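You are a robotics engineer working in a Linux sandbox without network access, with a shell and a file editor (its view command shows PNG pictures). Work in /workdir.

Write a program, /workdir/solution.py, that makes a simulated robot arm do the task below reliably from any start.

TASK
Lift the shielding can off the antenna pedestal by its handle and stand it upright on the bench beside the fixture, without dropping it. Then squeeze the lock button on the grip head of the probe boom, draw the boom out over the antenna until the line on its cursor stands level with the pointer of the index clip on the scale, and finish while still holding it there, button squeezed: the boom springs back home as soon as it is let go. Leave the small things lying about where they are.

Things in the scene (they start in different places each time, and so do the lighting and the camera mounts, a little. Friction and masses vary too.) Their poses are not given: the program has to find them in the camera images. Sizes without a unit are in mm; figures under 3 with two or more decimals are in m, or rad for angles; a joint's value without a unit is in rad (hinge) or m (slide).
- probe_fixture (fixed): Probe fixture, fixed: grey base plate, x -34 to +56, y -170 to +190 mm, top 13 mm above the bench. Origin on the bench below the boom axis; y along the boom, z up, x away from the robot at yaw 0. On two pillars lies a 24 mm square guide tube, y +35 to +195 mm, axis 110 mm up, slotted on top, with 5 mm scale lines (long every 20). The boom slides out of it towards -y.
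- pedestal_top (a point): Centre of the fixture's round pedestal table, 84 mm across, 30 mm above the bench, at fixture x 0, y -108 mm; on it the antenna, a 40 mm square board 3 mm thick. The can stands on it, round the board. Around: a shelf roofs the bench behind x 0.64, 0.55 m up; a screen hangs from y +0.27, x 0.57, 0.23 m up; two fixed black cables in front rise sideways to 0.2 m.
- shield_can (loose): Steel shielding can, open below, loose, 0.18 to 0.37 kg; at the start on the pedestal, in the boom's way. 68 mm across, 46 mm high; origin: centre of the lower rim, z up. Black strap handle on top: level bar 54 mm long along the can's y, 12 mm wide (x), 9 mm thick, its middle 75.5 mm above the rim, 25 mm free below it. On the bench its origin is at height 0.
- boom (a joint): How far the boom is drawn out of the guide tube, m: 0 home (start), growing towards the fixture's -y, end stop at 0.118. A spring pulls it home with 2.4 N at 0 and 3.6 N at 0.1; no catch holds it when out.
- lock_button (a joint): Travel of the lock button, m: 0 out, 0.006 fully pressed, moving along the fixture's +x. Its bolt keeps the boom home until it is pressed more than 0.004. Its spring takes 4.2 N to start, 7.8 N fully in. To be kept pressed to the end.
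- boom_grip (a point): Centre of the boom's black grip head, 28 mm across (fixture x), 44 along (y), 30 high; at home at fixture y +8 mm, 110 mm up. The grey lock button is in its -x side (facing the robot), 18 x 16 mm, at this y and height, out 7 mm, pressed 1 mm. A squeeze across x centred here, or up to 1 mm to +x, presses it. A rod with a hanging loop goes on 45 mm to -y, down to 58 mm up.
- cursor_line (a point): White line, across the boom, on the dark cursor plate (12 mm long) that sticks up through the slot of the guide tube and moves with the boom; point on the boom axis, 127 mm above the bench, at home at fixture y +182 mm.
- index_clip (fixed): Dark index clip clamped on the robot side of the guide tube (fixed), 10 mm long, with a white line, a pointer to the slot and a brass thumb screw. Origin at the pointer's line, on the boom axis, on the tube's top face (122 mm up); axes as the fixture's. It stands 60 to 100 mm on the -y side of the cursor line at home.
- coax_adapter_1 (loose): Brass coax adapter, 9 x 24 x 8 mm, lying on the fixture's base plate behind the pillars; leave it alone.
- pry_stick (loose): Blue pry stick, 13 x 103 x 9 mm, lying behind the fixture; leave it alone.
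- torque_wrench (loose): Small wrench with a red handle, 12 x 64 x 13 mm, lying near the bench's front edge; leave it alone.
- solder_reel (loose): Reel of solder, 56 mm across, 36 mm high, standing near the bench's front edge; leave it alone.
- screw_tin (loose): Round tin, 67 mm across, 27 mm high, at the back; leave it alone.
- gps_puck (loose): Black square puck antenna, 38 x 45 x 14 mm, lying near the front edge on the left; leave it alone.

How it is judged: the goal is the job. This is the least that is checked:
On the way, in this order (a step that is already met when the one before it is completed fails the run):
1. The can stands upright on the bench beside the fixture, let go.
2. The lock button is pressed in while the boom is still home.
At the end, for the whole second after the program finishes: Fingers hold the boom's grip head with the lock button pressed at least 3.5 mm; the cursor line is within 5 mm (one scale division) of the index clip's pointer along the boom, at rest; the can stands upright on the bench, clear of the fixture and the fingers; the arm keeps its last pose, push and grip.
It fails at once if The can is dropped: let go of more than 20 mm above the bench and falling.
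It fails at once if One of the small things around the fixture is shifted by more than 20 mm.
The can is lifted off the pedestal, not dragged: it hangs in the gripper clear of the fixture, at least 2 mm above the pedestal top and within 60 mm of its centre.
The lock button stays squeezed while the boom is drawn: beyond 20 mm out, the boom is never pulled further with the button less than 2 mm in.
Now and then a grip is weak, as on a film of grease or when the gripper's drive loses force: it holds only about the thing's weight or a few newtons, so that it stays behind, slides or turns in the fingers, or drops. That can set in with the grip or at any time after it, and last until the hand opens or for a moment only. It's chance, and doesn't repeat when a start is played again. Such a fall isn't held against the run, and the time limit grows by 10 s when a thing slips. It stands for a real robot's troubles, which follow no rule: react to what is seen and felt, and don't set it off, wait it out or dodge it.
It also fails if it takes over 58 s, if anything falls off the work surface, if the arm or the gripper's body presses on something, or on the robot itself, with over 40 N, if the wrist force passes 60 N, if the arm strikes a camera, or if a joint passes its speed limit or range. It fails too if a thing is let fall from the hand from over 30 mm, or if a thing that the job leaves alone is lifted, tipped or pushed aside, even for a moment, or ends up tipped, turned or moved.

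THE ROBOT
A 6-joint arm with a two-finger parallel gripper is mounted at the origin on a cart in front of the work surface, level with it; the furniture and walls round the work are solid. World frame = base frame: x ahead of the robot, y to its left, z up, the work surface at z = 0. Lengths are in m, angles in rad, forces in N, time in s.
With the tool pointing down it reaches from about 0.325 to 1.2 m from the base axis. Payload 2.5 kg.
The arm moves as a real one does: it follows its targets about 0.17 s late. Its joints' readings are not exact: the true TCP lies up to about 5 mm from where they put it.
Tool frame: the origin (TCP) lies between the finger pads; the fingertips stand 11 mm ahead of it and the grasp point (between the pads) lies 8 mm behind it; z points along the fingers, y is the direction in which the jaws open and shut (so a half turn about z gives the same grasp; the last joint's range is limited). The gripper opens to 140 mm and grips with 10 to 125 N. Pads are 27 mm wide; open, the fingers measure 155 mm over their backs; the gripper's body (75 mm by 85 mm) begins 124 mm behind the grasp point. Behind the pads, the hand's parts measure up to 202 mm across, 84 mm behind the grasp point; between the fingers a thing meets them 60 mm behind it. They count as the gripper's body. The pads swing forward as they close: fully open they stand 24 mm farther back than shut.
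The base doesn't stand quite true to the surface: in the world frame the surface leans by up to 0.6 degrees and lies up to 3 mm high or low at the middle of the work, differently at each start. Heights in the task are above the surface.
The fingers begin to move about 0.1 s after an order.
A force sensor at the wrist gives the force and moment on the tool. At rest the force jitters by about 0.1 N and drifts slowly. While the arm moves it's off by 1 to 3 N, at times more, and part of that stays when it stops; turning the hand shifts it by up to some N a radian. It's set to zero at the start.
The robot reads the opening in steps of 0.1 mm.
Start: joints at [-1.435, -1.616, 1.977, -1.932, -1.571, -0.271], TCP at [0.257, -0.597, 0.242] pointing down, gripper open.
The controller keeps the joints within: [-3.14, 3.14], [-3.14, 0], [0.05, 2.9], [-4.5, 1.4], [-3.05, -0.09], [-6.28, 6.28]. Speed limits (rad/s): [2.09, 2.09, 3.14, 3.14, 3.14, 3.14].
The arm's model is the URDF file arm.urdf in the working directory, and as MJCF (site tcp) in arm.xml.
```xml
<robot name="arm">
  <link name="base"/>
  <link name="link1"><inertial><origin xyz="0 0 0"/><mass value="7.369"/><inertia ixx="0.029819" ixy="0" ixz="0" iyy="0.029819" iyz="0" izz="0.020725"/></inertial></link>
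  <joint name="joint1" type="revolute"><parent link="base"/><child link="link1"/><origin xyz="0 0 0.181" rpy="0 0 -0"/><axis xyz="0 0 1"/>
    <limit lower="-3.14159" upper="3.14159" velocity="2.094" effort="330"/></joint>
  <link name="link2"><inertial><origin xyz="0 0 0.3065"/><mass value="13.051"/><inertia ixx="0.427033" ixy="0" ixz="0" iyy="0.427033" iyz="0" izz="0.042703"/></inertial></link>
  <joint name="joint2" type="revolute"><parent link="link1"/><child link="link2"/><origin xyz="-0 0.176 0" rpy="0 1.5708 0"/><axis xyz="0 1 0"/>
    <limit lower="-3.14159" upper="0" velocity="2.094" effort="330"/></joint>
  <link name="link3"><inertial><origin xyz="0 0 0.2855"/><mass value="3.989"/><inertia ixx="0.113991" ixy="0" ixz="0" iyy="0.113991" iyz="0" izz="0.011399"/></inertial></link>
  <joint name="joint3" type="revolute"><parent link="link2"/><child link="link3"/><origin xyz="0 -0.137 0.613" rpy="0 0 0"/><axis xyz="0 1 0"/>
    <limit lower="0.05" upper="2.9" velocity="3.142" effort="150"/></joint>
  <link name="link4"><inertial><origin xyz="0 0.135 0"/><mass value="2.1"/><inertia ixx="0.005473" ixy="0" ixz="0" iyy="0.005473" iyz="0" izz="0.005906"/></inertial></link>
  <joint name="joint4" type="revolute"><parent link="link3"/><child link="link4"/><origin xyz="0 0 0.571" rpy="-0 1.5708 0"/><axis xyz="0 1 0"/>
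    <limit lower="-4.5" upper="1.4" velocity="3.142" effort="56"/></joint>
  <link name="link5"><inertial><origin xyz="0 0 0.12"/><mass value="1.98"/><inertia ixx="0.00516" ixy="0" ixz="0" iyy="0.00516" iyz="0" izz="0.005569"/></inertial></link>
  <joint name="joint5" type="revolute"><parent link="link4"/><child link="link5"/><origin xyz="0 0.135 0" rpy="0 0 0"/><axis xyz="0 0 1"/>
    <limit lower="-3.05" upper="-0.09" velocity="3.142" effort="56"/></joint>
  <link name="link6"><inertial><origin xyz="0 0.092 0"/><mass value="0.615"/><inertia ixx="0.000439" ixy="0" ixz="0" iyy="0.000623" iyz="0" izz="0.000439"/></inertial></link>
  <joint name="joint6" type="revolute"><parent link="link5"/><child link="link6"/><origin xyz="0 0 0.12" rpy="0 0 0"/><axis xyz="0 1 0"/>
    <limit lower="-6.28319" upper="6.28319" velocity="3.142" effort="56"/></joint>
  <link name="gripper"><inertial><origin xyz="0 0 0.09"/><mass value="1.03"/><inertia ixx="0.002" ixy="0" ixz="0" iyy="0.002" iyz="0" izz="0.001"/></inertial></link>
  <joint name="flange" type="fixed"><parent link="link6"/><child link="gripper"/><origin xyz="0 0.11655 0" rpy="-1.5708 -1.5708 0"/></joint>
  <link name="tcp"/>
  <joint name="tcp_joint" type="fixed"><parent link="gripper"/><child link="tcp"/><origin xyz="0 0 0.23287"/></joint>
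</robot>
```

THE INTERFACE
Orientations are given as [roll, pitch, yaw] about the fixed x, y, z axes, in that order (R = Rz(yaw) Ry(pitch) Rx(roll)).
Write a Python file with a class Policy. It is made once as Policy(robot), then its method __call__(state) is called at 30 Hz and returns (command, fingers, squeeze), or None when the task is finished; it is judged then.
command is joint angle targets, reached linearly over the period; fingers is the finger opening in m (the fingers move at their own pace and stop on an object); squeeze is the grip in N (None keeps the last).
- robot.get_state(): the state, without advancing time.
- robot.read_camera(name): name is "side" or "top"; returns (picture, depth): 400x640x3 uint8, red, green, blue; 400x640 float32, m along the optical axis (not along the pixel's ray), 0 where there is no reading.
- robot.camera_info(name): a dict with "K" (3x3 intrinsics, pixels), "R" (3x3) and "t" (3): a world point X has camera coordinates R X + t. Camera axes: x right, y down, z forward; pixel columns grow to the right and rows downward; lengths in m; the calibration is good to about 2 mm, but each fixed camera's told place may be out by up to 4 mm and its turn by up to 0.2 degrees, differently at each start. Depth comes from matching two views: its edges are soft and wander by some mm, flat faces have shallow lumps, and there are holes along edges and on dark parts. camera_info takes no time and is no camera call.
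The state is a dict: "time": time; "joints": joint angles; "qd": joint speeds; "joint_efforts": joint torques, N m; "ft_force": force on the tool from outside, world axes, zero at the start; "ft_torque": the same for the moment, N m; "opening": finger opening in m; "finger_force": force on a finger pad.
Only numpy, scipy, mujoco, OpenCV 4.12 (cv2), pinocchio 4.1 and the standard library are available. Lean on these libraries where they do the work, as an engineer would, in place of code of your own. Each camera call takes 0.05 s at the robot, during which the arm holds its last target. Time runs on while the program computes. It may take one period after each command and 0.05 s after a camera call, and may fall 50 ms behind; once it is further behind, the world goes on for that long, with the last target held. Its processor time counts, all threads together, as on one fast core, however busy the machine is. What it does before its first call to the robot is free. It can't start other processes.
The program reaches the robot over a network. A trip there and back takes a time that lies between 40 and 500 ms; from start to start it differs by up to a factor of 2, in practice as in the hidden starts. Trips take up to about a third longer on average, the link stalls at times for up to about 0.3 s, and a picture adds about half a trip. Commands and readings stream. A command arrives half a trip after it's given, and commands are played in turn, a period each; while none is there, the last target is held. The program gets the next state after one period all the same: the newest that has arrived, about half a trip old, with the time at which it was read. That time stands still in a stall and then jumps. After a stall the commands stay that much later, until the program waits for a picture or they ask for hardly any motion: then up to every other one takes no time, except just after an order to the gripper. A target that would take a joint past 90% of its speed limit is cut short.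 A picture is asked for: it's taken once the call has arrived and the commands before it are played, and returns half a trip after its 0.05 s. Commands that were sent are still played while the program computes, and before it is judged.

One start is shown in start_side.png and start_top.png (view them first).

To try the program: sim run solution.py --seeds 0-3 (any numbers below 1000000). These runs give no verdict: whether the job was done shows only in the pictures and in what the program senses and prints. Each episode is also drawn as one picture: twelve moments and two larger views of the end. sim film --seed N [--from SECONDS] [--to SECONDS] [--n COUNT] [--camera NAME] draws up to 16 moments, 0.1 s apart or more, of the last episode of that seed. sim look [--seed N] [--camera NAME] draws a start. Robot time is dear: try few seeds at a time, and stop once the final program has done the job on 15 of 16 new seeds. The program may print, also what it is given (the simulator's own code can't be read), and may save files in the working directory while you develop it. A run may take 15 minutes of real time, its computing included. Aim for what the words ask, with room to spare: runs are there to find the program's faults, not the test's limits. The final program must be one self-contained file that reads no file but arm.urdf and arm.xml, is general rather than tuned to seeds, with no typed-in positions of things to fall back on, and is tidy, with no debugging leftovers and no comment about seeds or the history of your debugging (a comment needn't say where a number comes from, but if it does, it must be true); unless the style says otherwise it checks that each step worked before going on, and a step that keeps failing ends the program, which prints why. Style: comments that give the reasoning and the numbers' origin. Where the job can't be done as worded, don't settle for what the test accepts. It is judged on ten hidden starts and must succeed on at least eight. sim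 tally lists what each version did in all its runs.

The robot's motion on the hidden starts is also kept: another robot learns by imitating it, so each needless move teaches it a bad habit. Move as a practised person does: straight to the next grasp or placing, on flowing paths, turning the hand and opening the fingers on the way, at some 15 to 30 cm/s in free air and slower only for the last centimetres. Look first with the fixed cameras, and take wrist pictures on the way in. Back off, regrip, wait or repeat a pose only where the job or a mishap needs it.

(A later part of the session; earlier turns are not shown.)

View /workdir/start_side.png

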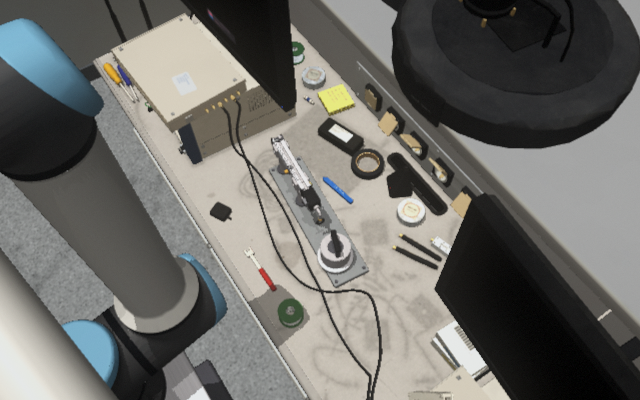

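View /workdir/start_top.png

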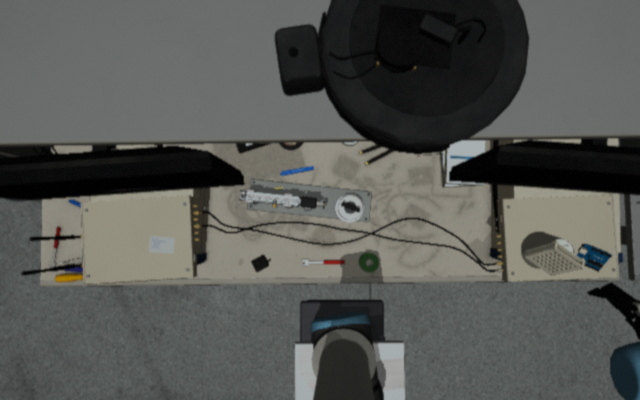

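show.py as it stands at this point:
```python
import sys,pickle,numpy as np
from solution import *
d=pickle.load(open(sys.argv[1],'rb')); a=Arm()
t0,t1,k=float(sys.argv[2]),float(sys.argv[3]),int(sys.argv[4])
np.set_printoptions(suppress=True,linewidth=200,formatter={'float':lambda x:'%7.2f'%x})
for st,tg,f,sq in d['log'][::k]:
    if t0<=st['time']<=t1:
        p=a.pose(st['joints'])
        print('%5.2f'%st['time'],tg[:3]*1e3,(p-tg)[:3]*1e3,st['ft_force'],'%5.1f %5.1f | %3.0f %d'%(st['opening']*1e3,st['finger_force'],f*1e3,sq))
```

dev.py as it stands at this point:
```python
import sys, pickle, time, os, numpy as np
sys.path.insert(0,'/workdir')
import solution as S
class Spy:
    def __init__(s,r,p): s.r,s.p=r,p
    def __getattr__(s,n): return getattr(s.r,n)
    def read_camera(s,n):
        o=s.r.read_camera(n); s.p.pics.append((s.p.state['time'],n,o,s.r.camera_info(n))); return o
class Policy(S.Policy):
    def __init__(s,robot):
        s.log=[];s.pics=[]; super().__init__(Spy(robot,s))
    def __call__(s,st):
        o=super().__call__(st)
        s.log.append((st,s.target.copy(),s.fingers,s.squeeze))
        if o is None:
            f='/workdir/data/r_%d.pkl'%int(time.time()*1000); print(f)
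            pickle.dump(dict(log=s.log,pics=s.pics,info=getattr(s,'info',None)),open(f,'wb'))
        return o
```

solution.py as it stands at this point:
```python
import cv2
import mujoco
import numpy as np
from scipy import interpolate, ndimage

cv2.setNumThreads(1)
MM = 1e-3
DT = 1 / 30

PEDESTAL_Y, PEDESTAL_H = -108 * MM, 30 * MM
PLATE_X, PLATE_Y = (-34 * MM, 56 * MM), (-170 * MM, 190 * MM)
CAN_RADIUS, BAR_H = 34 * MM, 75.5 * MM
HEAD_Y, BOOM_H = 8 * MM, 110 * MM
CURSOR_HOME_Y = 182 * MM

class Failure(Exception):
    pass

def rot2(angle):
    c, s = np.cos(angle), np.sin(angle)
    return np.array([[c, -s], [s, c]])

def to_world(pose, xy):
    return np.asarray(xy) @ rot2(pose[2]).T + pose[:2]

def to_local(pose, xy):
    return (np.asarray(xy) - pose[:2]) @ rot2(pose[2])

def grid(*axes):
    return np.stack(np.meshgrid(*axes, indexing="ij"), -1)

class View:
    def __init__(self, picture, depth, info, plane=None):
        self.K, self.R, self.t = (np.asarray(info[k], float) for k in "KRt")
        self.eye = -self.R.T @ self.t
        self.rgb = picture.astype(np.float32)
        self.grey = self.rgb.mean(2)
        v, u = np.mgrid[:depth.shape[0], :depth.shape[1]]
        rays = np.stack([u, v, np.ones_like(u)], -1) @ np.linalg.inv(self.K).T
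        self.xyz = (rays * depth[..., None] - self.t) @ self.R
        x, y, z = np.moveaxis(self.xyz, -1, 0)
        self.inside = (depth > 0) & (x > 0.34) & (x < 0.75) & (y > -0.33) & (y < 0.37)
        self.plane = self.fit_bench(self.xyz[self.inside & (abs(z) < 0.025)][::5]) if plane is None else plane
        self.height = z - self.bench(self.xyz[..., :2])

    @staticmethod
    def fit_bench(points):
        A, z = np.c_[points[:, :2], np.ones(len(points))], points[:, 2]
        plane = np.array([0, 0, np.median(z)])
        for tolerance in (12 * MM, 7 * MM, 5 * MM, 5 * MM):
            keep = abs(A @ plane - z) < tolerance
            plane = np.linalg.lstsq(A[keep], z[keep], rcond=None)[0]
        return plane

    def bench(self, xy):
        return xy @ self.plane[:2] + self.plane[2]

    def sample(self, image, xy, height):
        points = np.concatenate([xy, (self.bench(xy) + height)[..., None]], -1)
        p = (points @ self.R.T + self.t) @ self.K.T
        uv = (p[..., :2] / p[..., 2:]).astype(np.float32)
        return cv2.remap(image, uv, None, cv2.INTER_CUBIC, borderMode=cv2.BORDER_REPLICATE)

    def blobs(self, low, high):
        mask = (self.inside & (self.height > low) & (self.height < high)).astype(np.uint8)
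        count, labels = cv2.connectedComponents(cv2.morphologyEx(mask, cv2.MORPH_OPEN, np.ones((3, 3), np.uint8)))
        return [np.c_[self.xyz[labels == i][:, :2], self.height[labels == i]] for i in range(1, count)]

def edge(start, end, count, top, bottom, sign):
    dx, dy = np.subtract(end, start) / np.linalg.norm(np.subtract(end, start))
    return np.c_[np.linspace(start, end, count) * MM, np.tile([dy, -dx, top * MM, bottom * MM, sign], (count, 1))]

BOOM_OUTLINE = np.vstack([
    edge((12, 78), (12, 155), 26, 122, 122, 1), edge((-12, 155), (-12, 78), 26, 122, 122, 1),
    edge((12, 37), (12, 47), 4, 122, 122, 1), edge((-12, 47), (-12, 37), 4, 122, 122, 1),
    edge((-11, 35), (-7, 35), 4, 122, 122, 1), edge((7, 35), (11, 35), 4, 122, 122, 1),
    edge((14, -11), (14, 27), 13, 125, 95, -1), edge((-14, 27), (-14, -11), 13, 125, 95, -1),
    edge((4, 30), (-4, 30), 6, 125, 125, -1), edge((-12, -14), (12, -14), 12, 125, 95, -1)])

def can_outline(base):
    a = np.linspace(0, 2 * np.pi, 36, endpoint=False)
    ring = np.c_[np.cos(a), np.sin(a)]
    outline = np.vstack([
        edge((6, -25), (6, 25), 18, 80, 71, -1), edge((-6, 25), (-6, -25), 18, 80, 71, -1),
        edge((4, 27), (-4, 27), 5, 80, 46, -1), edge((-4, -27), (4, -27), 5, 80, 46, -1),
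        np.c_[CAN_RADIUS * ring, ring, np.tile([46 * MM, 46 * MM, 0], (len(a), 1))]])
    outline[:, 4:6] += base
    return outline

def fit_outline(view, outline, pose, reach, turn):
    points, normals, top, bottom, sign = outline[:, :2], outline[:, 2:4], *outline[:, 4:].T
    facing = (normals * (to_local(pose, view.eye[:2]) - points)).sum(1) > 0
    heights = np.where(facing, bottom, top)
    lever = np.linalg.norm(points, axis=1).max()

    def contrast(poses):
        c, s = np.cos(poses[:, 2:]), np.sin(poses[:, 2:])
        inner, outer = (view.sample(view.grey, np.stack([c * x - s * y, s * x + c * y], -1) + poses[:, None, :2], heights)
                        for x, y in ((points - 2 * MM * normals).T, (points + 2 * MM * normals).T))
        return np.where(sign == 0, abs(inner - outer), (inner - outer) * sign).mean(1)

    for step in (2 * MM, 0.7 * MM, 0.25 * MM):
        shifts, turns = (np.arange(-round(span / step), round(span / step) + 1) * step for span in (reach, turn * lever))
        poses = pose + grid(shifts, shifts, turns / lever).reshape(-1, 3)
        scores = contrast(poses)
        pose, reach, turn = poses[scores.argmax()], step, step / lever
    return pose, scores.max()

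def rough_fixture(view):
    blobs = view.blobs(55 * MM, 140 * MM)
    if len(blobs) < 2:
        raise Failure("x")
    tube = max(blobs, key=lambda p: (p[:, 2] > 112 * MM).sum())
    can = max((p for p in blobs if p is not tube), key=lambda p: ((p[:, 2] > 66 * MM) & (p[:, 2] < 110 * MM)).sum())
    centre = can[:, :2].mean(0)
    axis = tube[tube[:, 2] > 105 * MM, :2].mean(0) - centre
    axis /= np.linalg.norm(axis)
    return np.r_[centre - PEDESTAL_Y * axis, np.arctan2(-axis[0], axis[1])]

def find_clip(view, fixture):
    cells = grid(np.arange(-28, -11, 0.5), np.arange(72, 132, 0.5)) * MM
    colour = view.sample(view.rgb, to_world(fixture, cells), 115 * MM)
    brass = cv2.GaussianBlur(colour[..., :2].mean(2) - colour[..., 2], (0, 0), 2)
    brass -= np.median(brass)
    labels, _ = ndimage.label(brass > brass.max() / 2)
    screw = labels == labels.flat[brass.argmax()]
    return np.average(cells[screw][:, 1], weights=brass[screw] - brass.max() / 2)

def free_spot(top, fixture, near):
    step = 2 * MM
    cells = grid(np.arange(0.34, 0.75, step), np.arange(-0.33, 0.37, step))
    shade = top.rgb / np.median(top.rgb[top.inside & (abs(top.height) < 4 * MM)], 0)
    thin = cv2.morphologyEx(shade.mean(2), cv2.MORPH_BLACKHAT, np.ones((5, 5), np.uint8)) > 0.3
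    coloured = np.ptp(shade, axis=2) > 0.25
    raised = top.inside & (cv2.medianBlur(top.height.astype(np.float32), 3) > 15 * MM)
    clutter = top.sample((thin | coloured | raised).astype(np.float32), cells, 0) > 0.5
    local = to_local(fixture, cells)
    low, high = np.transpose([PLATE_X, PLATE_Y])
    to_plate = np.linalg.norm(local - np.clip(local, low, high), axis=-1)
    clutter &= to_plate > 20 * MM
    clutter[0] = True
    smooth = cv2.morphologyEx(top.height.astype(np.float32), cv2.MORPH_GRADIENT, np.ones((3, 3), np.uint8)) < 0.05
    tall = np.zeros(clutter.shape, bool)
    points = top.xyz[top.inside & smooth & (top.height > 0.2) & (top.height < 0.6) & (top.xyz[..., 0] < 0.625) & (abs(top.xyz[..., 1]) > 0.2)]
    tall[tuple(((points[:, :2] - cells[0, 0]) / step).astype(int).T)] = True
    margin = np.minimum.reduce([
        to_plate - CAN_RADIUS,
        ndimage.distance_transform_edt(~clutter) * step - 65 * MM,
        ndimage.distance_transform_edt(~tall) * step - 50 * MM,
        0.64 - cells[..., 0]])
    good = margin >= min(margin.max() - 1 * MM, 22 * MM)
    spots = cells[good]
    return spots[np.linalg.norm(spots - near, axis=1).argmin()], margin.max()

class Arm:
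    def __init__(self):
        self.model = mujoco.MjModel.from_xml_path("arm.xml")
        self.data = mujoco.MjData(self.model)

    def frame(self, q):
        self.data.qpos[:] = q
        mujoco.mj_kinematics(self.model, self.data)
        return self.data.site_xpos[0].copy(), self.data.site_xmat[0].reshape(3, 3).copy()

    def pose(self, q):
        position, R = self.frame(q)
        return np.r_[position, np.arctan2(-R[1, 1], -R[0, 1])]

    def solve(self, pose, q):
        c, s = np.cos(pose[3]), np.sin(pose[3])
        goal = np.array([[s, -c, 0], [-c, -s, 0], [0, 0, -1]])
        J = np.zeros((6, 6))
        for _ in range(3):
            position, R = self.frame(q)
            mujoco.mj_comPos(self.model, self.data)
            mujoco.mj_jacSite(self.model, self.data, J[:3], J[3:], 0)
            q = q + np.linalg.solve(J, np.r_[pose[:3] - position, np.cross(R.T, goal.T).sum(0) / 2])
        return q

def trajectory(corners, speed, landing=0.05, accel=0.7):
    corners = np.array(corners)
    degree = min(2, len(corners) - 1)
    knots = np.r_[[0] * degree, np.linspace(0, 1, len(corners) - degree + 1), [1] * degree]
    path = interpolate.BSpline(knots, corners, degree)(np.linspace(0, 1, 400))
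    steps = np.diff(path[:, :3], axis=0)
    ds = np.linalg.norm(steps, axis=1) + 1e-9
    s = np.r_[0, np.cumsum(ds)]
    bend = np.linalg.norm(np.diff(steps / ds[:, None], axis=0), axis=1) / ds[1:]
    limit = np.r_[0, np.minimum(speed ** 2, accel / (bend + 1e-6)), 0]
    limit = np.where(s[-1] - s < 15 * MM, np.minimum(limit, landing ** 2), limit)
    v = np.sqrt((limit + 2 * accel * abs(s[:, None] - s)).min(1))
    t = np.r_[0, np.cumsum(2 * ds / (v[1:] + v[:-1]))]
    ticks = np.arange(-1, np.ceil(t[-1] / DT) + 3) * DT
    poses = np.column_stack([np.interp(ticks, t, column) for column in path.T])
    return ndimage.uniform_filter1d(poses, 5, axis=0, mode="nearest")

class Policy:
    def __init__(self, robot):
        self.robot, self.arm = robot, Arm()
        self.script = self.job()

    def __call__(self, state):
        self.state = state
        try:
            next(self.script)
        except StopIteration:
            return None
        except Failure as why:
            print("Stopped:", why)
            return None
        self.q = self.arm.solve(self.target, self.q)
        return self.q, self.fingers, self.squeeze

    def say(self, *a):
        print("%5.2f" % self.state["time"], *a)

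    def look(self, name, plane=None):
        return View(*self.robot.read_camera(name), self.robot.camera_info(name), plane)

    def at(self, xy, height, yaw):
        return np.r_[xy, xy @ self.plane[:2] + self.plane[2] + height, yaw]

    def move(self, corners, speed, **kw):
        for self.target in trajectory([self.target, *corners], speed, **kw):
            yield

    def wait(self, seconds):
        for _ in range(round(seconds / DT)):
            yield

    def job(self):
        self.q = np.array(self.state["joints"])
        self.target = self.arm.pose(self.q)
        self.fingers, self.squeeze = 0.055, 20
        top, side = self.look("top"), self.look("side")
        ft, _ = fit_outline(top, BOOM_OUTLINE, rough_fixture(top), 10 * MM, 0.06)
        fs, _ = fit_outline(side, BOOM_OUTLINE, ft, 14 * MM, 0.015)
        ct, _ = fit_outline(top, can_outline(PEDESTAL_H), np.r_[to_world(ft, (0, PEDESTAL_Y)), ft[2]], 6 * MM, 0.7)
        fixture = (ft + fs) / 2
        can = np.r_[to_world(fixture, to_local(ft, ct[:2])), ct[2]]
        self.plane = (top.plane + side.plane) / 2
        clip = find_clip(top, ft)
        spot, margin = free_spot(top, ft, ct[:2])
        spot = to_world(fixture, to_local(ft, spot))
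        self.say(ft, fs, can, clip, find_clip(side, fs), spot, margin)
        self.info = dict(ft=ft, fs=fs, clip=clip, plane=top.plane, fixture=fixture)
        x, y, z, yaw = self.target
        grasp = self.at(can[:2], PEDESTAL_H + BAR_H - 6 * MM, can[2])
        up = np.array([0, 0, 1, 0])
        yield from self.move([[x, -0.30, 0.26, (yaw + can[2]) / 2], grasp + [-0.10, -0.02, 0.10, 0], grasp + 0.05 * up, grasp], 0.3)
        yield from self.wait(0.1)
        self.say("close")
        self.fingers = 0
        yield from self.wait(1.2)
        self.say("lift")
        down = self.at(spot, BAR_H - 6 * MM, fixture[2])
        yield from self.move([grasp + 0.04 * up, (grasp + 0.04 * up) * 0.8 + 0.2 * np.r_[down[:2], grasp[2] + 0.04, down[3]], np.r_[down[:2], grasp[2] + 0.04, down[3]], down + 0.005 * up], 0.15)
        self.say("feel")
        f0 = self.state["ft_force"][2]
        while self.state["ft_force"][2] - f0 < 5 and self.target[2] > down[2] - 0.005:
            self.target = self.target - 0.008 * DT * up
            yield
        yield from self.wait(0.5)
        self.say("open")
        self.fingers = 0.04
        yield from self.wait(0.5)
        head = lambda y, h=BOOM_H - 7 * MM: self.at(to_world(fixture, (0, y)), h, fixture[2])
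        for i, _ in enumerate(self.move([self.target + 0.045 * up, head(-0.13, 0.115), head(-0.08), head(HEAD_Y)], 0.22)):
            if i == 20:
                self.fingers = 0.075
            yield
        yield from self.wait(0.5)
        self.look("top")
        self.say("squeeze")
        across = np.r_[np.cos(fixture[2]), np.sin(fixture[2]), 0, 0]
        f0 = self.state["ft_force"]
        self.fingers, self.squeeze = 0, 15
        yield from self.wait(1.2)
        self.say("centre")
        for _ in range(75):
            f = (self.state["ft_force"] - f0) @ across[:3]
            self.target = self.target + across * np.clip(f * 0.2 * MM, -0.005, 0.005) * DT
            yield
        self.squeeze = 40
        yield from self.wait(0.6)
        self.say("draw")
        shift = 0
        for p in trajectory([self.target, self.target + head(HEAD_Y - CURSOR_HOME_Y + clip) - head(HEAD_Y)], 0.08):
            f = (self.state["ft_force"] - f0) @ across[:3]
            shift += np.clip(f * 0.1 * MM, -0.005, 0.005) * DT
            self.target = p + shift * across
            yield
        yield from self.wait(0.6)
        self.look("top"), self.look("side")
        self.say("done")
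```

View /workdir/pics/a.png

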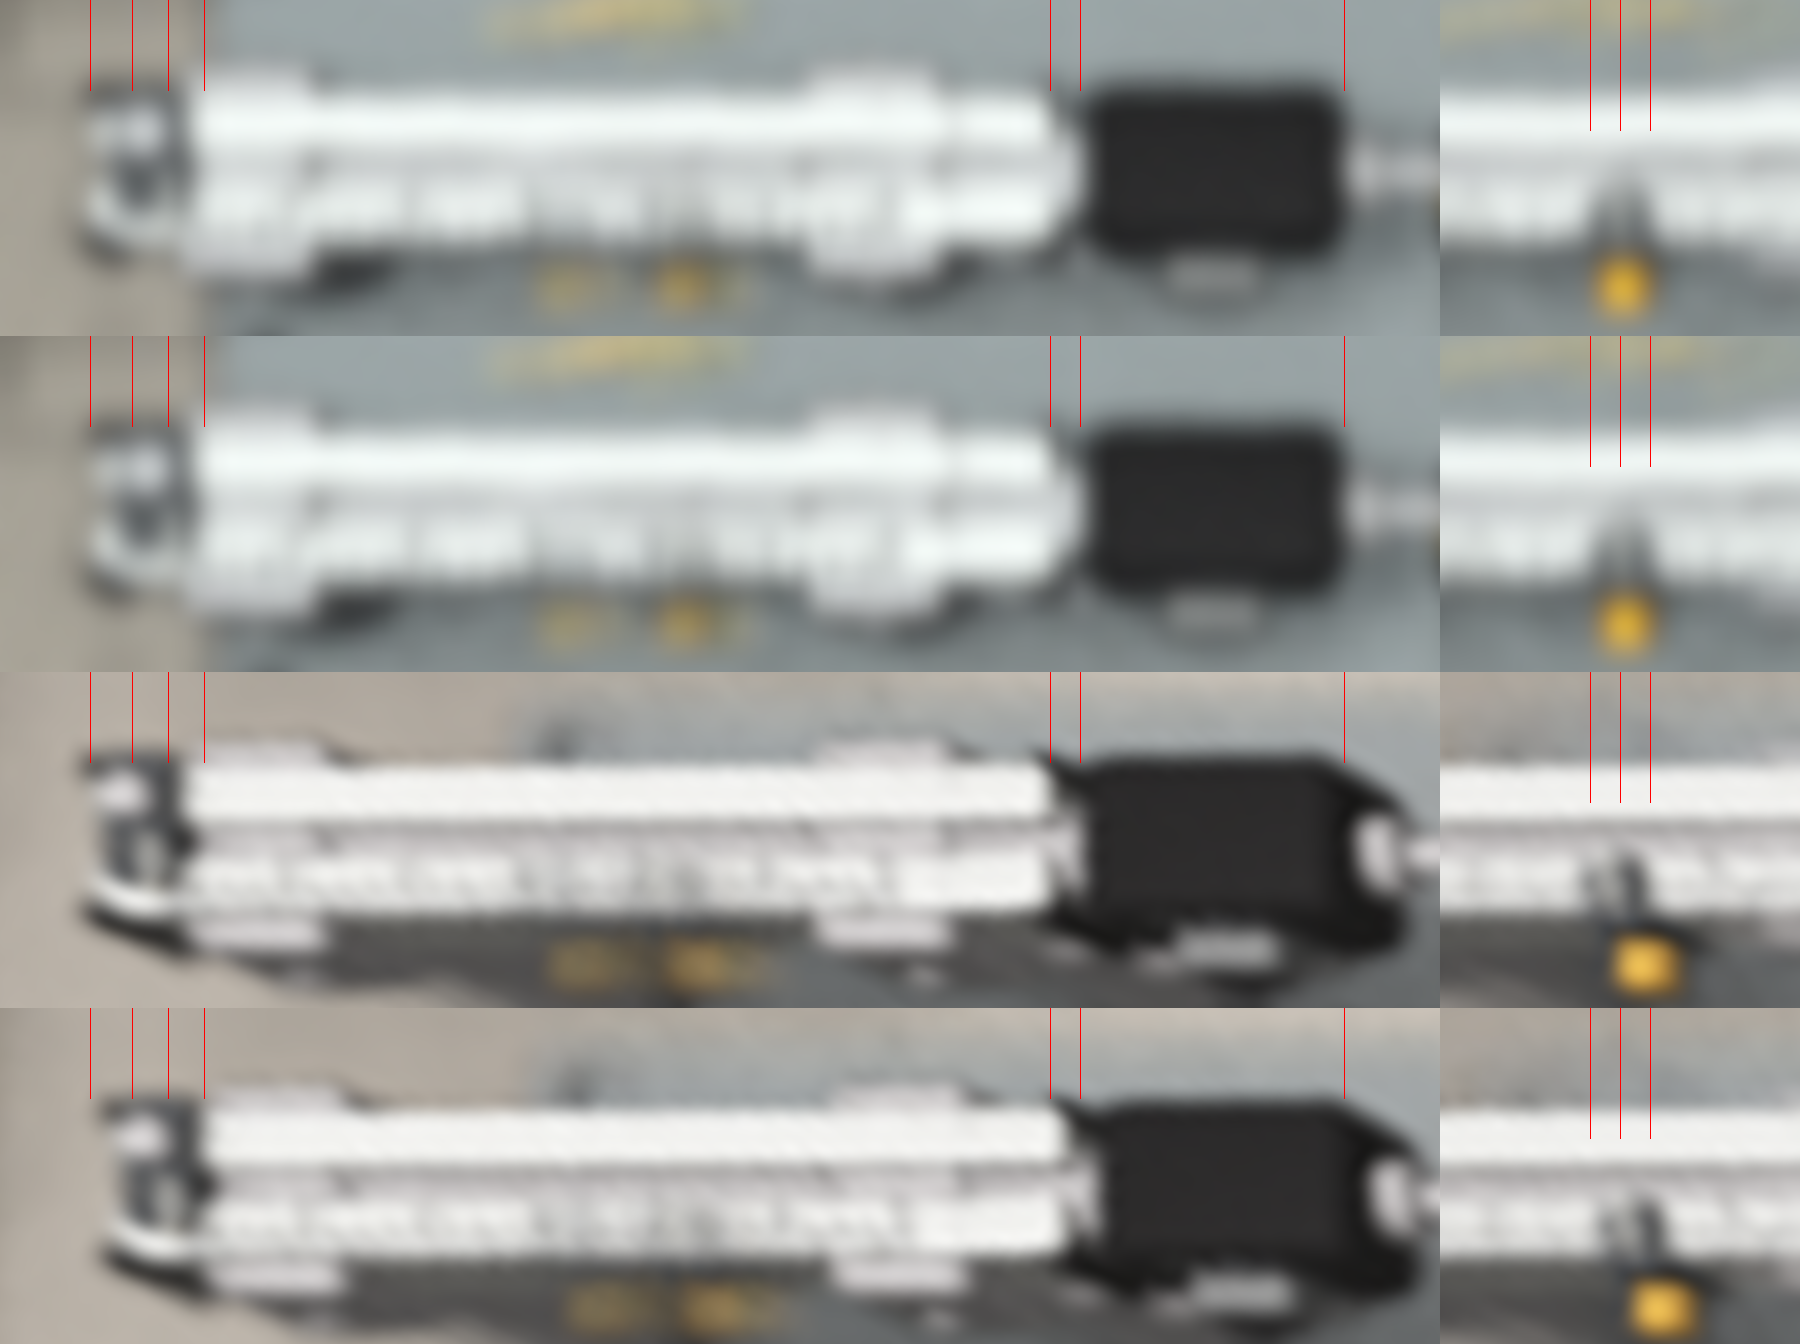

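```bash
cd /workdir; python - <<'E'
s=open('solution.py').read()
s=s.replace("0.055, 20","0.055, 15").replace("self.fingers, self.squeeze = 0, 15","self.fingers, self.squeeze = 0, 10")
s=s.replace("down = self.at(spot, BAR_H - 6 * MM, fixture[2])","down = self.at(spot, BAR_H - 18 * MM, fixture[2])")
s=s.replace("to_world(fixture, (0, y)), h,","to_world(fixture, (0.006*(1 if clip>0.105 else -1), y)), h,")
s=s.replace("range(75)","range(110)").replace("self.squeeze = 40","self.squeeze = 30")
open('exp1.py','w').write(s)
open('dev1.py','w').write(open('dev.py').read().replace('import solution','import exp1'))
E
sim run dev1.py --seeds 2-3 | tee out.txt; for f in $(grep -o '/workdir/data/r_.*pkl' out.txt); do python show.py $f 6.3 8 3; echo;  python show.py $f 10.4 16 3; echo; done
```

```text
seed 2: stopped at 7.79 s: the force at the wrist passed 60 N (7.79 s, 0.12 s of it while the program computed)
  peaks (forces smoothed over 0.04 s; joint_speed as a share of its limit): {'wrist_N': 60.06, 'joint_speed': 0.38}
  printed:
     0.00 [ 0.55909595  0.06392212 -0.09763058] [ 0.55664595  0.06547212 -0.09602249] [ 0.54698002 -0.04279737 -0.05939529] 0.11189192063884103 0.11143161568118314 [ 0.60695985 -0.1651856 ] 0.024027022093286984
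     3.85 close
     5.05 lift
     7.15 feel
seed 3: stopped at 7.97 s: the force at the wrist passed 60 N (7.97 s, 0.1 s of it while the program computed)
  peaks (forces smoothed over 0.04 s; joint_speed as a share of its limit): {'wrist_N': 60.02, 'joint_speed': 0.37}
  printed:
     0.00 [0.54943513 0.05635748 0.01859303] [0.54923513 0.05410748 0.014412  ] [ 0.5511215  -0.05075281 -0.01964226] 0.09812903286417857 0.09926053827061104 [ 0.60343086 -0.16923858] 0.021209048249009224
     3.70 close
     4.90 lift
     6.97 feel
seed 2 drawn, picture: /workdir/pics/film_16_2.png
seed 3 drawn, picture: /workdir/pics/film_16_3.png
2 run
```

```bash
cd /workdir; python - <<'E'
s=open('solution.py').read()
a=s.index('        self.say("close")'); b=s.index('        self.say("lift")')
s=s[:a]+'''        for dz in (0.016,0.012,0.008,0.004,0):
            yield from self.move([grasp+dz*up],0.05)
            yield from self.wait(0.2)
            self.fingers,self.squeeze=0,15
            yield from self.wait(0.6)
            self.say('depth',dz,self.state['opening'],self.state['finger_force'])
            self.fingers=0.022
            yield from self.wait(0.3)
        self.fingers,self.squeeze=0,10
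        yield from self.wait(0.6)
        self.say('push')
        while self.state['ft_force'][2]<42 and self.target[2]>grasp[2]-0.007:
            self.target=self.target-0.003*DT*up
            yield
        self.fingers=0.022
        yield from self.move([grasp],0.05)
        yield from self.wait(0.3)
        self.fingers,self.squeeze=0,10
        yield from self.wait(0.6)
'''+s[b:]
a=s.index('        self.say("squeeze")'); b=s.index('        self.squeeze = 40')
s=s[:a]+'''        across = np.r_[np.cos(fixture[2]), np.sin(fixture[2]), 0, 0]
        f0 = self.state["ft_force"]
        for off in (0.006,-0.008):
            self.fingers=0.07
            yield from self.wait(0.4)
            yield from self.move([head(HEAD_Y)+off*across],0.05)
            yield from self.wait(0.3)
            self.say("squeeze",off)
            self.fingers, self.squeeze = 0, 10
            yield from self.wait(0.8)
            for _ in range(90):
                f = (self.state["ft_force"] - f0) @ across[:3]
                self.target = self.target + across * np.clip(f * 0.2 * MM, -0.005, 0.005) * DT
                yield
'''+s[b:]
open('exp1.py','w').write(s)
d=open('dev.py').read().replace("if o is None:","if o is None or np.linalg.norm(st['ft_force'])>50:")
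open('dev.py','w').write(d)
open('dev1.py','w').write(d.replace('import solution','import exp1'))
E
sim run dev1.py --seeds 2-2 | tee out.txt; for f in $(grep -o '/workdir/data/r_.*pkl' out.txt | tail -1); do python show.py $f 10.5 40 4; done
```

```text
seed 2: ran (35.24 s, 0.12 s of it while the program computed)
  peaks (forces smoothed over 0.04 s; joint_speed as a share of its limit): {'wrist_N': 44.61, 'joint_speed': 0.38}
  printed:
     0.00 [ 0.55909595  0.06392212 -0.09763058] [ 0.55664595  0.06547212 -0.09602249] [ 0.54698002 -0.04279737 -0.05939529] 0.11189192063884103 0.11143161568118314 [ 0.60695985 -0.1651856 ] 0.024027022093286984
     5.18 depth 0.016 0.0 0.0
     6.58 depth 0.012 0.010609 17.725083231925964
     7.99 depth 0.008 0.01133 10.468349754810333
     9.38 depth 0.004 0.010917999999999999 18.40549886226654
    10.78 depth 0 0.011021 18.711232244968414
    11.68 push
    14.88 lift
    16.79 feel
    18.35 open
    22.56 squeeze 0.006
    27.36 squeeze -0.008
    31.75 draw
    33.59 done
    /workdir/data/r_1799223155031.pkl
seed 2 drawn, picture: /workdir/pics/film_17_2.png
1 run
10.62 [ 546.98  -42.80  101.26] [  -0.01   -0.03    0.11] [  -3.01    0.21    4.56]  11.0  18.7 |   0 15
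10.75 [ 546.98  -42.80  101.26] [  -0.01   -0.03    0.11] [  -2.95    0.39    4.24]  11.0  18.7 |   0 15
10.88 [ 546.98  -42.80  101.26] [  -0.02   -0.03    0.10] [  -3.08    0.16    4.45]  11.0  18.7 |  22 15
11.02 [ 546.98  -42.80  101.26] [  -0.00   -0.01    0.04] [  -0.18   -0.27   -0.01]  20.3   0.0 |  22 15
11.15 [ 546.98  -42.80  101.26] [   0.01   -0.00    0.01] [   0.04   -0.36   -0.37]  22.0   0.0 |   0 10
11.29 [ 546.98  -42.80  101.26] [  -0.00    0.01    0.00] [   0.02   -0.24    0.14]  17.9   0.0 |   0 10
11.42 [ 546.98  -42.80  101.26] [  -0.04    0.00    0.02] [  -1.60    0.02    2.06]  11.2  13.8 |   0 10
11.56 [ 546.98  -42.80  101.26] [  -0.05   -0.01    0.02] [  -1.78   -0.01    2.13]  11.2  13.8 |   0 10
11.68 [ 546.98  -42.80  101.16] [  -0.05   -0.01    0.12] [  -1.80   -0.31    1.98]  11.2  13.8 |   0 10
11.82 [ 546.98  -42.80  100.76] [  -0.05   -0.01    0.53] [  -1.79   -0.22    2.17]  11.2  13.8 |   0 10
11.95 [ 546.98  -42.80  100.36] [   0.02   -0.03    0.90] [  -4.19    0.54    7.61]  11.2  14.3 |   0 10
12.07 [ 546.98  -42.80   99.96] [   0.16   -0.09    1.21] [  -6.86    1.51   13.59]  11.2  14.9 |   0 10
12.21 [ 546.98  -42.80   99.56] [   0.35   -0.17    1.55] [ -10.03    2.61   21.44]  11.2  15.6 |   0 10
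12.35 [ 546.98  -42.80   99.16] [   0.56   -0.25    1.88] [ -13.72    3.74   30.19]  11.2  16.4 |   0 10
12.49 [ 546.98  -42.80   98.76] [   0.76   -0.35    2.21] [ -15.31    3.84   33.01]  11.2  16.7 |   0 10
12.61 [ 546.98  -42.80   98.36] [   0.84   -0.41    2.33] [ -16.84    3.93   37.50]  11.2  17.4 |   0 10
12.75 [ 546.98  -42.80   97.96] [   0.87   -0.46    2.34] [ -16.62    3.74   37.67]  11.2  17.5 |   0 10
12.88 [ 546.98  -42.80   97.56] [   0.87   -0.49    2.37] [ -17.30    3.41   38.50]  11.2  17.7 |   0 10
13.02 [ 546.98  -42.80   97.16] [   0.88   -0.52    2.37] [ -17.06    2.85   37.83]  11.3  17.8 |   0 10
13.15 [ 546.98  -42.80   96.76] [   0.88   -0.54    2.38] [ -17.43    2.82   37.40]  11.2  17.8 |   0 10
13.28 [ 546.98  -42.80   96.36] [   0.91   -0.57    2.42] [ -18.38    2.87   40.87]  11.3  18.3 |   0 10
13.42 [ 546.98  -42.80   95.96] [   0.94   -0.60    2.46] [ -16.14    2.01   34.77]  11.2  17.8 |   0 10
13.55 [ 546.98  -42.80   95.56] [   0.96   -0.61    2.48] [ -18.33    2.46   40.66]  11.3  18.6 |   0 10
13.68 [ 546.98  -42.80   95.75] [   1.00   -0.65    1.98] [ -16.04    1.90   35.19]  11.3  18.1 |  22 10
13.82 [ 546.98  -42.80   99.60] [   1.01   -0.66   -2.27] [ -16.13    1.81   36.86]  11.3  18.4 |  22 10
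13.95 [ 546.98  -42.80  101.26] [   0.00   -0.01   -4.79] [  -0.17   -0.09   -0.49]  21.9   0.0 |  22 10
14.09 [ 546.98  -42.80  101.26] [   0.01    0.00   -1.97] [   0.17   -0.36    0.16]  22.0   0.0 |  22 10
14.22 [ 546.98  -42.80  101.26] [   0.06   -0.03   -0.48] [  -0.01   -0.08   -0.03]  22.0   0.0 |  22 10
14.35 [ 546.98  -42.80  101.26] [   0.02   -0.02   -0.09] [  -0.12   -0.13    0.06]  22.0   0.0 |   0 10
14.48 [ 546.98  -42.80  101.26] [   0.00   -0.00   -0.02] [  -0.14   -0.03   -0.06]  19.7   0.0 |   0 10
14.62 [ 546.98  -42.80  101.26] [  -0.05    0.02   -0.00] [  -1.55    0.49    1.68]  11.2  14.2 |   0 10
14.74 [ 546.98  -42.80  101.26] [  -0.05    0.01   -0.00] [  -1.44    0.49    1.67]  11.2  14.2 |   0 10
14.88 [ 546.98  -42.80  101.36] [  -0.06    0.02   -0.09] [  -1.53    0.38    1.23]  11.2  14.2 |   0 10
15.02 [ 547.01  -42.86  105.56] [  -0.09    0.08   -4.30] [  -1.48    0.38    1.29]  11.2  14.2 |   0 10
15.15 [ 547.56  -43.97  120.28] [  -0.84    1.27  -18.71] [  -0.41    0.16   -2.97]  11.2  13.8 |   0 10
15.28 [ 549.89  -48.73  136.30] [  -3.25    5.89  -29.91] [  -0.43    0.23   -3.22]  11.2  13.8 |   0 10
15.42 [ 554.37  -57.87  141.15] [  -6.90   13.60  -21.85] [   0.03    0.07   -2.52]  11.2  13.8 |   0 10
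15.55 [ 562.08  -73.61  141.26] [ -12.04   24.68   -8.32] [  -0.29    0.40   -1.56]  11.2  13.8 |   0 10
15.68 [ 570.88  -91.56  141.26] [ -16.38   33.58   -2.09] [  -0.14    0.82   -1.69]  11.2  13.8 |   0 10
15.82 [ 579.68 -109.52  141.25] [ -18.13   37.10   -0.55] [  -0.23    0.49   -1.92]  11.2  13.8 |   0 10
15.95 [ 588.43 -127.37  139.89] [ -18.51   37.86    1.13] [   0.70   -0.19   -2.28]  11.2  13.8 |   0 10
16.08 [ 596.52 -143.89  132.92] [ -17.87   36.60    8.06] [  -0.32    0.27   -2.14]  11.2  13.8 |   0 10
16.23 [ 602.52 -156.12  118.86] [ -14.58   30.02   20.09] [  -0.07   -0.52   -1.73]  11.2  13.8 |   0 10
16.35 [ 605.67 -162.55  101.34] [ -10.24   21.25   31.09] [   0.80   -0.55   -1.17]  11.2  13.8 |   0 10
16.48 [ 606.63 -164.51   89.60] [  -5.18   10.83   29.80] [   0.18   -1.10   -1.94]  11.2  13.8 |   0 10
16.62 [ 606.87 -165.00   82.76] [  -2.14    4.27   20.81] [  -0.28   -0.41   -3.30]  11.2  13.8 |   0 10
16.75 [ 606.95 -165.17   76.86] [  -0.96    1.58   14.83] [  -0.33   -0.52   -2.59]  11.2  13.8 |   0 10
16.79 [ 606.96 -165.19   75.26] [  -0.75    1.14   13.67] [  -0.07   -0.55   -2.86]  11.2  13.8 |   0 10
17.02 [ 606.96 -165.19   74.19] [  -0.36    0.28    4.29] [   0.25   -0.13   -2.84]  11.2  13.8 |   0 10
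17.15 [ 606.96 -165.19   73.12] [  -0.23    0.16    3.18] [  -0.24    0.09   -2.58]  11.2  13.8 |   0 10
17.28 [ 606.96 -165.19   72.06] [  -0.21    0.14    2.75] [  -0.17   -0.24   -2.41]  11.2  13.8 |   0 10
17.42 [ 606.96 -165.19   70.99] [  -0.19    0.12    2.67] [  -0.07    0.01   -2.42]  11.2  13.8 |   0 10
17.55 [ 606.96 -165.19   69.92] [  -0.19    0.12    2.65] [  -0.14   -0.03   -2.52]  11.2  13.8 |   0 10
17.68 [ 606.96 -165.19   68.86] [  -0.19    0.11    2.65] [  -0.17   -0.18   -2.75]  11.2  13.8 |   0 10
17.82 [ 606.96 -165.19   67.79] [  -0.19    0.10    2.59] [  -0.59    0.33    0.45]  11.2  14.1 |   0 10
17.95 [ 606.96 -165.19   67.79] [   0.49   -0.28    2.39] [  -3.53    1.53   15.86]  11.2  15.5 |   0 10
18.08 [ 606.96 -165.19   67.79] [   1.20   -0.70    2.22] [  -5.36    2.93   28.79]  11.2  16.7 |   0 10
18.22 [ 606.96 -165.19   67.79] [   1.58   -0.92    2.15] [  -6.23    3.43   32.79]  11.2  17.1 |   0 10
18.35 [ 606.96 -165.19   67.79] [   1.67   -0.98    2.15] [  -6.28    3.23   33.36]  11.2  17.1 |  40 10
18.48 [ 606.96 -165.19   67.79] [   1.69   -0.98    2.14] [  -6.49    3.44   33.63]  11.2  17.2 |  40 10
18.62 [ 606.96 -165.19   67.79] [   0.44   -0.25    0.66] [  -0.67   -0.11   -0.51]  27.3   0.0 |  40 10
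18.75 [ 606.96 -165.19   67.79] [   0.01   -0.01    0.04] [   0.01   -0.38   -0.02]  40.0   0.0 |  40 10
18.89 [ 606.96 -165.18   68.21] [   0.00   -0.00   -0.42] [  -0.14   -0.12    0.25]  40.0   0.0 |  40 10
18.97 [ 606.66 -164.70   74.76] [   0.29   -0.48   -6.98] [   0.07    0.02    0.08]  40.0   0.0 |  40 10
19.15 [ 603.71 -159.89   90.99] [   3.22   -5.28  -22.69] [  -0.10   -0.22    0.23]  40.0   0.0 |  40 10
19.28 [ 595.29 -146.16  105.96] [  11.59  -18.94  -36.84] [  -0.16   -0.06   -0.50]  40.0   0.0 |  40 10
19.42 [ 581.49 -123.67  113.50] [  24.77  -40.60  -38.43] [   0.06   -0.53   -1.35]  40.0   0.0 |  40 10
19.55 [ 566.72  -98.44  114.99] [  36.79  -61.14  -26.25] [   0.55   -0.86   -0.28]  40.0   0.0 |  75 10
19.68 [ 554.35  -71.93  114.51] [  41.74  -75.16  -11.69] [   0.48   -1.42    0.39]  40.0   0.0 |  75 10
19.82 [ 548.25  -45.64  111.77] [  35.50  -81.03   -0.45] [   0.33   -0.81    0.70]  40.0   0.0 |  75 10
19.96 [ 549.62  -20.29  108.24] [  19.31  -80.45    6.16] [  -0.28    0.04   -0.24]  66.5   0.0 |  75 10
20.08 [ 552.43    8.63  106.54] [   5.23  -84.84    7.80] [  -0.73   -0.21    0.39]  75.0   0.0 |  75 10
20.22 [ 555.09   36.03  106.01] [  -4.04  -86.38    6.08] [  -0.50    0.03   -0.28]  75.0   0.0 |  75 10
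20.35 [ 556.83   54.00  105.96] [  -6.38  -78.32    3.05] [  -0.09   -1.02   -0.15]  75.0   0.0 |  75 10
20.48 [ 557.66   62.48  106.00] [  -5.18  -58.84    1.07] [  -0.05    0.52    0.02]  75.0   0.0 |  75 10
20.61 [ 558.29   68.97  106.06] [  -3.58  -40.36    0.22] [   0.20    1.19    0.08]  75.0   0.0 |  75 10
20.76 [ 558.62   72.45  106.09] [  -2.03  -22.53   -0.05] [   0.13    0.93    0.25]  75.0   0.0 |  75 10
20.88 [ 558.64   72.66  106.10] [  -1.16  -12.65   -0.08] [  -0.22   -0.12    0.10]  75.0   0.0 |  75 10
21.02 [ 558.64   72.66  106.10] [  -0.51   -5.41   -0.05] [   0.26    0.50    0.25]  75.0   0.0 |  75 10
21.15 [ 558.64   72.66  106.10] [  -0.15   -1.47   -0.02] [  -0.25   -0.10   -0.11]  75.0   0.0 |  75 10
21.28 [ 558.64   72.66  106.10] [  -0.03   -0.31    0.00] [  -0.28   -0.12   -0.06]  75.0   0.0 |  75 10
21.59 [ 558.64   72.66  106.10] [  -0.00   -0.02    0.00] [  -0.16   -0.35    0.15]  75.0   0.0 |  70 10
21.73 [ 558.64   72.66  106.10] [   0.00    0.00    0.01] [   0.06   -0.13   -0.29]  70.9   0.0 |  70 10
21.86 [ 558.64   72.66  106.10] [  -0.00   -0.00   -0.01] [  -0.06   -0.10    0.17]  70.0   0.0 |  70 10
21.99 [ 559.67   72.56  106.10] [  -1.03    0.10    0.00] [  -0.08   -0.21    0.15]  70.0   0.0 |  70 10
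22.12 [ 563.78   72.16  106.10] [  -5.08    0.50   -0.01] [  -0.29   -0.11    0.14]  70.0   0.0 |  70 10
22.26 [ 564.62   72.08  106.10] [  -4.30    0.44   -0.01] [  -0.35   -0.46    0.04]  70.0   0.0 |  70 10
22.40 [ 564.62   72.08  106.10] [  -1.32    0.12    0.02] [  -0.02   -0.43    0.09]  70.0   0.0 |  70 10
22.52 [ 564.62   72.08  106.10] [  -0.33    0.03   -0.01] [  -0.14   -0.45   -0.04]  70.0   0.0 |  70 10
22.67 [ 564.62   72.08  106.10] [  -0.07    0.00   -0.01] [  -0.24   -0.16   -0.02]  70.0   0.0 |   0 10
22.79 [ 564.62   72.08  106.10] [  -0.04    0.00    0.00] [  -4.90   -0.21    4.77]  58.1   2.5 |   0 10
22.93 [ 564.62   72.08  106.10] [  -0.88    0.14   -0.22] [ -17.06    1.03   16.15]  44.9   8.5 |   0 10
23.06 [ 564.62   72.08  106.10] [  -0.92    0.14   -0.20] [ -17.25    0.90   16.09]  44.8   8.5 |   0 10
23.19 [ 564.62   72.08  106.10] [  -0.91    0.14   -0.21] [ -17.09    1.05   16.06]  44.8   8.6 |   0 10
23.32 [ 564.62   72.08  106.10] [  -0.92    0.14   -0.21] [ -17.08    1.02   15.88]  44.8   8.6 |   0 10
23.47 [ 564.17   72.12  106.10] [  -0.46    0.10   -0.20] [ -17.21    1.04   15.92]  44.8   8.6 |   0 10
23.59 [ 563.72   72.17  106.10] [  -0.09    0.06   -0.19] [ -16.75    1.09   16.37]  44.6   8.5 |   0 10
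23.73 [ 563.26   72.21  106.10] [   0.07    0.01   -0.15] [ -17.27    0.88   16.67]  44.1   8.5 |   0 10
23.87 [ 562.82   72.25  106.10] [   0.12   -0.02   -0.10] [ -16.98    0.65   17.42]  43.3   8.5 |   0 10
23.99 [ 562.37   72.30  106.10] [   0.20   -0.02   -0.05] [ -17.08    0.68   17.81]  42.5   8.5 |   0 10
24.12 [ 561.92   72.34  106.10] [   0.25   -0.02    0.00] [ -16.60    0.77   18.68]  41.8   8.5 |   0 10
24.24 [ 561.47   72.39  106.10] [   0.14   -0.00   -0.15] [ -17.27    0.88   16.57]  40.5   8.7 |   0 10
24.39 [ 561.01   72.43  106.10] [   0.07    0.02   -0.18] [ -17.29    0.72   16.51]  39.4   8.7 |   0 10
24.52 [ 560.56   72.47  106.10] [   0.14    0.02   -0.17] [ -17.40    0.73   16.66]  38.6   8.7 |   0 10
24.66 [ 560.10   72.52  106.10] [   0.15    0.02   -0.17] [ -17.32    0.79   16.91]  37.8   8.7 |   0 10
24.79 [ 559.64   72.56  106.10] [   0.17    0.02   -0.16] [ -17.35    0.76   16.82]  36.9   8.8 |   0 10
24.93 [ 559.18   72.61  106.10] [   0.17    0.02   -0.16] [ -17.40    0.91   16.95]  35.9   8.8 |   0 10
25.06 [ 558.72   72.65  106.10] [   0.17    0.02   -0.17] [ -17.57    0.84   16.92]  35.0   8.8 |   0 10
25.19 [ 558.26   72.70  106.10] [   0.17    0.03   -0.17] [ -17.58    1.03   16.84]  34.1   8.8 |   0 10
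25.32 [ 557.80   72.74  106.10] [   0.27    0.00   -0.15] [ -17.57    1.04   16.96]  33.4   8.9 |   0 10
25.46 [ 557.33   72.79  106.10] [   0.39   -0.00   -0.13] [ -17.57    0.95   17.45]  32.7   8.9 |   0 10
25.58 [ 556.86   72.83  106.10] [   0.47   -0.00   -0.11] [ -17.62    1.10   18.08]  31.9   8.9 |   0 10
25.73 [ 556.40   72.88  106.10] [   0.49   -0.01   -0.06] [ -17.76    1.13   18.42]  31.0   8.9 |   0 10
25.87 [ 555.93   72.92  106.10] [   0.51   -0.02   -0.03] [ -17.35    1.12   18.80]  30.1   8.9 |   0 10
25.99 [ 555.47   72.97  106.10] [   0.55   -0.02   -0.01] [ -17.60    0.95   19.11]  29.4   8.9 |   0 10
26.12 [ 555.00   73.01  106.10] [   0.54   -0.02   -0.01] [ -17.93    0.96   16.99]  28.2   9.0 |   0 10
26.26 [ 554.66   73.05  106.10] [   0.62   -0.02   -0.01] [ -10.42    0.67   11.37]  28.1  10.4 |   0 10
26.37 [ 554.55   73.06  106.10] [   0.58   -0.02    0.02] [  -5.29    0.44    6.06]  28.1  11.4 |  70 10
26.37 [ 554.55   73.06  106.10] [   0.58   -0.02    0.02] [  -5.29    0.44    6.06]  28.1  11.4 |  70 10
26.65 [ 554.55   73.06  106.10] [   0.30   -0.01    0.08] [   5.35   -0.09   -3.73]  28.1  13.3 |  70 10
26.79 [ 554.16   73.09  106.10] [   0.22   -0.00   -0.16] [  -0.09   -0.47    0.43]  54.6   0.0 |  70 10
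26.93 [ 551.33   73.37  106.10] [   3.22   -0.31   -0.01] [  -0.16   -0.28    0.19]  69.9   0.0 |  70 10
27.05 [ 550.68   73.43  106.10] [   3.86   -0.38   -0.00] [  -0.09   -0.29    0.13]  70.0   0.0 |  70 10
27.19 [ 550.68   73.43  106.10] [   3.09   -0.30    0.01] [   0.29   -0.38   -0.22]  70.0   0.0 |  70 10
27.32 [ 550.68   73.43  106.10] [   1.13   -0.11   -0.02] [  -0.39   -0.30    0.09]  70.0   0.0 |  70 10
27.46 [ 550.68   73.43  106.10] [   0.26   -0.02   -0.00] [  -0.25   -0.30    0.01]  70.0   0.0 |   0 10
27.58 [ 550.68   73.43  106.10] [   0.07   -0.01    0.01] [  -0.11   -0.23   -0.28]  62.1   0.0 |   0 10
27.73 [ 550.68   73.43  106.10] [   0.81   -0.10    0.39] [  15.54   -0.74  -12.91]  34.3  12.2 |   0 10
27.86 [ 550.68   73.43  106.10] [   0.84   -0.11    0.32] [  14.34   -0.34   -9.61]  34.3  11.3 |   0 10
28.00 [ 550.68   73.43  106.10] [   0.84   -0.10    0.32] [  14.10   -0.34   -9.56]  34.3  11.2 |   0 10
28.12 [ 550.68   73.43  106.10] [   0.84   -0.10    0.31] [  13.94   -0.32   -9.60]  34.3  11.2 |   0 10
28.26 [ 551.06   73.40  106.10] [   0.46   -0.07    0.31] [  14.00   -0.40   -9.40]  34.3  11.2 |   0 10
28.36 [ 551.42   73.36  106.10] [   0.12   -0.03    0.31] [  13.30   -0.33   -9.09]  34.3  11.0 |   0 10
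28.52 [ 551.74   73.33  106.10] [   0.04    0.00    0.31] [  11.42   -0.13   -6.63]  34.0  10.2 |   0 10
28.66 [ 552.03   73.30  106.10] [   0.06    0.02    0.34] [  10.70    0.05   -5.49]  33.4  10.1 |   0 10
28.79 [ 552.30   73.28  106.10] [   0.11    0.03    0.37] [   9.79    0.66   -4.19]  32.8  10.0 |   0 10
28.93 [ 552.55   73.25  106.10] [   0.15    0.02    0.38] [   9.11    0.90   -3.38]  32.2   9.9 |   0 10
29.06 [ 552.77   73.23  106.10] [   0.19    0.03    0.40] [   8.18    0.78   -2.48]  31.7   9.9 |   0 10
29.19 [ 552.98   73.21  106.10] [   0.22    0.01    0.42] [   7.54    0.54   -1.47]  31.3   9.8 |   0 10
29.32 [ 553.18   73.19  106.10] [   0.24    0.01    0.41] [   7.06    0.75   -1.13]  30.9   9.8 |   0 10
29.46 [ 553.35   73.17  106.10] [   0.28    0.01    0.45] [   6.43    0.80   -0.28]  30.5   9.8 |   0 10
29.58 [ 553.52   73.16  106.10] [   0.30    0.01    0.45] [   5.77    0.93    0.53]  30.1   9.7 |   0 10
29.73 [ 553.67   73.14  106.10] [   0.33   -0.00    0.46] [   5.23    0.89    1.33]  29.8   9.7 |   0 10
29.86 [ 553.80   73.13  106.10] [   0.35    0.00    0.47] [   5.01    0.73    1.42]  29.5   9.7 |   0 10
29.99 [ 553.93   73.12  106.10] [   0.37   -0.01    0.48] [   4.70    0.65    2.10]  29.1   9.7 |   0 10
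30.12 [ 554.04   73.11  106.10] [   0.38   -0.01    0.49] [   4.23    0.87    2.38]  28.9   9.6 |   0 10
30.26 [ 554.15   73.10  106.10] [   0.40    0.01    0.49] [   4.02    1.04    2.72]  28.7   9.6 |   0 10
30.39 [ 554.25   73.09  106.10] [   0.41   -0.00    0.50] [   3.87    1.14    3.34]  28.5   9.6 |   0 10
30.53 [ 554.33   73.08  106.10] [   0.42   -0.01    0.51] [   2.39    1.12    4.23]  28.4   9.6 |   0 10
30.63 [ 554.37   73.07  106.10] [   0.40   -0.01    0.50] [   1.01    1.09    5.32]  28.4   9.5 |   0 10
30.63 [ 554.40   73.07  106.10] [   0.38   -0.00    0.50] [   1.01    1.09    5.32]  28.4   9.5 |   0 10
30.93 [ 554.41   73.07  106.10] [   0.41   -0.00    0.48] [  -0.29    1.04    6.84]  28.4   9.5 |   0 10
31.06 [ 554.41   73.07  106.10] [   0.44   -0.01    0.50] [  -0.40    0.97    7.13]  28.3   9.4 |   0 10
31.19 [ 554.40   73.07  106.10] [   0.46   -0.01    0.48] [  -1.13    1.12    7.78]  28.3   9.4 |   0 40
31.33 [ 554.40   73.07  106.10] [   0.72   -0.04    0.69] [   1.27    1.29    8.07]  26.4  43.8 |   0 40
31.47 [ 554.40   73.07  106.10] [   0.72   -0.04    0.69] [   1.35    1.51    8.39]  26.4  43.8 |   0 40
31.60 [ 554.40   73.07  106.10] [   0.73   -0.04    0.69] [   1.29    1.26    8.35]  26.4  43.8 |   0 40
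31.73 [ 554.40   73.07  106.10] [   0.73   -0.04    0.69] [   0.92    1.54    8.47]  26.4  43.8 |   0 40
31.87 [ 554.19   70.77  106.07] [   0.93    2.26    0.72] [   1.10    1.46    8.49]  26.4  43.8 |   0 40
31.99 [ 553.32   61.69  105.96] [   1.80   11.11    0.82] [   1.64    2.78    8.21]  26.4  43.8 |   0 40
32.12 [ 552.31   51.08  105.84] [   2.50   18.49    0.91] [   0.60    3.19    9.29]  26.4  43.9 |   0 40
32.26 [ 551.27   40.46  105.72] [   2.75   21.09    0.96] [  -1.18    3.48   12.16]  26.4  44.2 |   0 40
32.39 [ 550.20   29.85  105.60] [   2.83   21.68    1.00] [  -3.47    4.21   14.50]  26.4  44.5 |   0 40
32.48 [ 549.17   19.87  105.48] [   3.20   25.12    1.06] [  -4.25    3.94   16.08]  26.4  44.6 |   0 40
32.66 [ 548.39   12.61  105.40] [   2.65   18.99    1.05] [  -5.20    3.51   17.86]  26.4  44.8 |   0 40
32.79 [ 547.69    6.16  105.32] [   2.60   18.13    1.06] [  -5.17    4.08   18.37]  26.4  44.8 |   0 40
32.92 [ 547.34    3.36  105.29] [   2.22   13.75    1.04] [  -6.20    3.80   18.84]  26.4  44.9 |   0 40
33.06 [ 547.31    3.32  105.29] [   1.50    6.50    1.00] [  -5.37    3.68   19.09]  26.4  44.9 |   0 40
33.19 [ 547.31    3.32  105.29] [   1.01    1.90    0.95] [  -4.21    3.53   18.13]  26.4  44.8 |   0 40
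33.33 [ 547.31    3.32  105.29] [   0.84    0.36    0.95] [  -3.85    3.72   17.54]  26.4  44.7 |   0 40
33.46 [ 547.31    3.32  105.29] [   0.79    0.01    0.95] [  -3.65    3.87   17.64]  26.4  44.7 |   0 40
33.59 [ 547.31    3.32  105.29] [   0.79   -0.05    0.95] [  -3.73    3.77   17.21]  26.4  44.7 |   0 40
```

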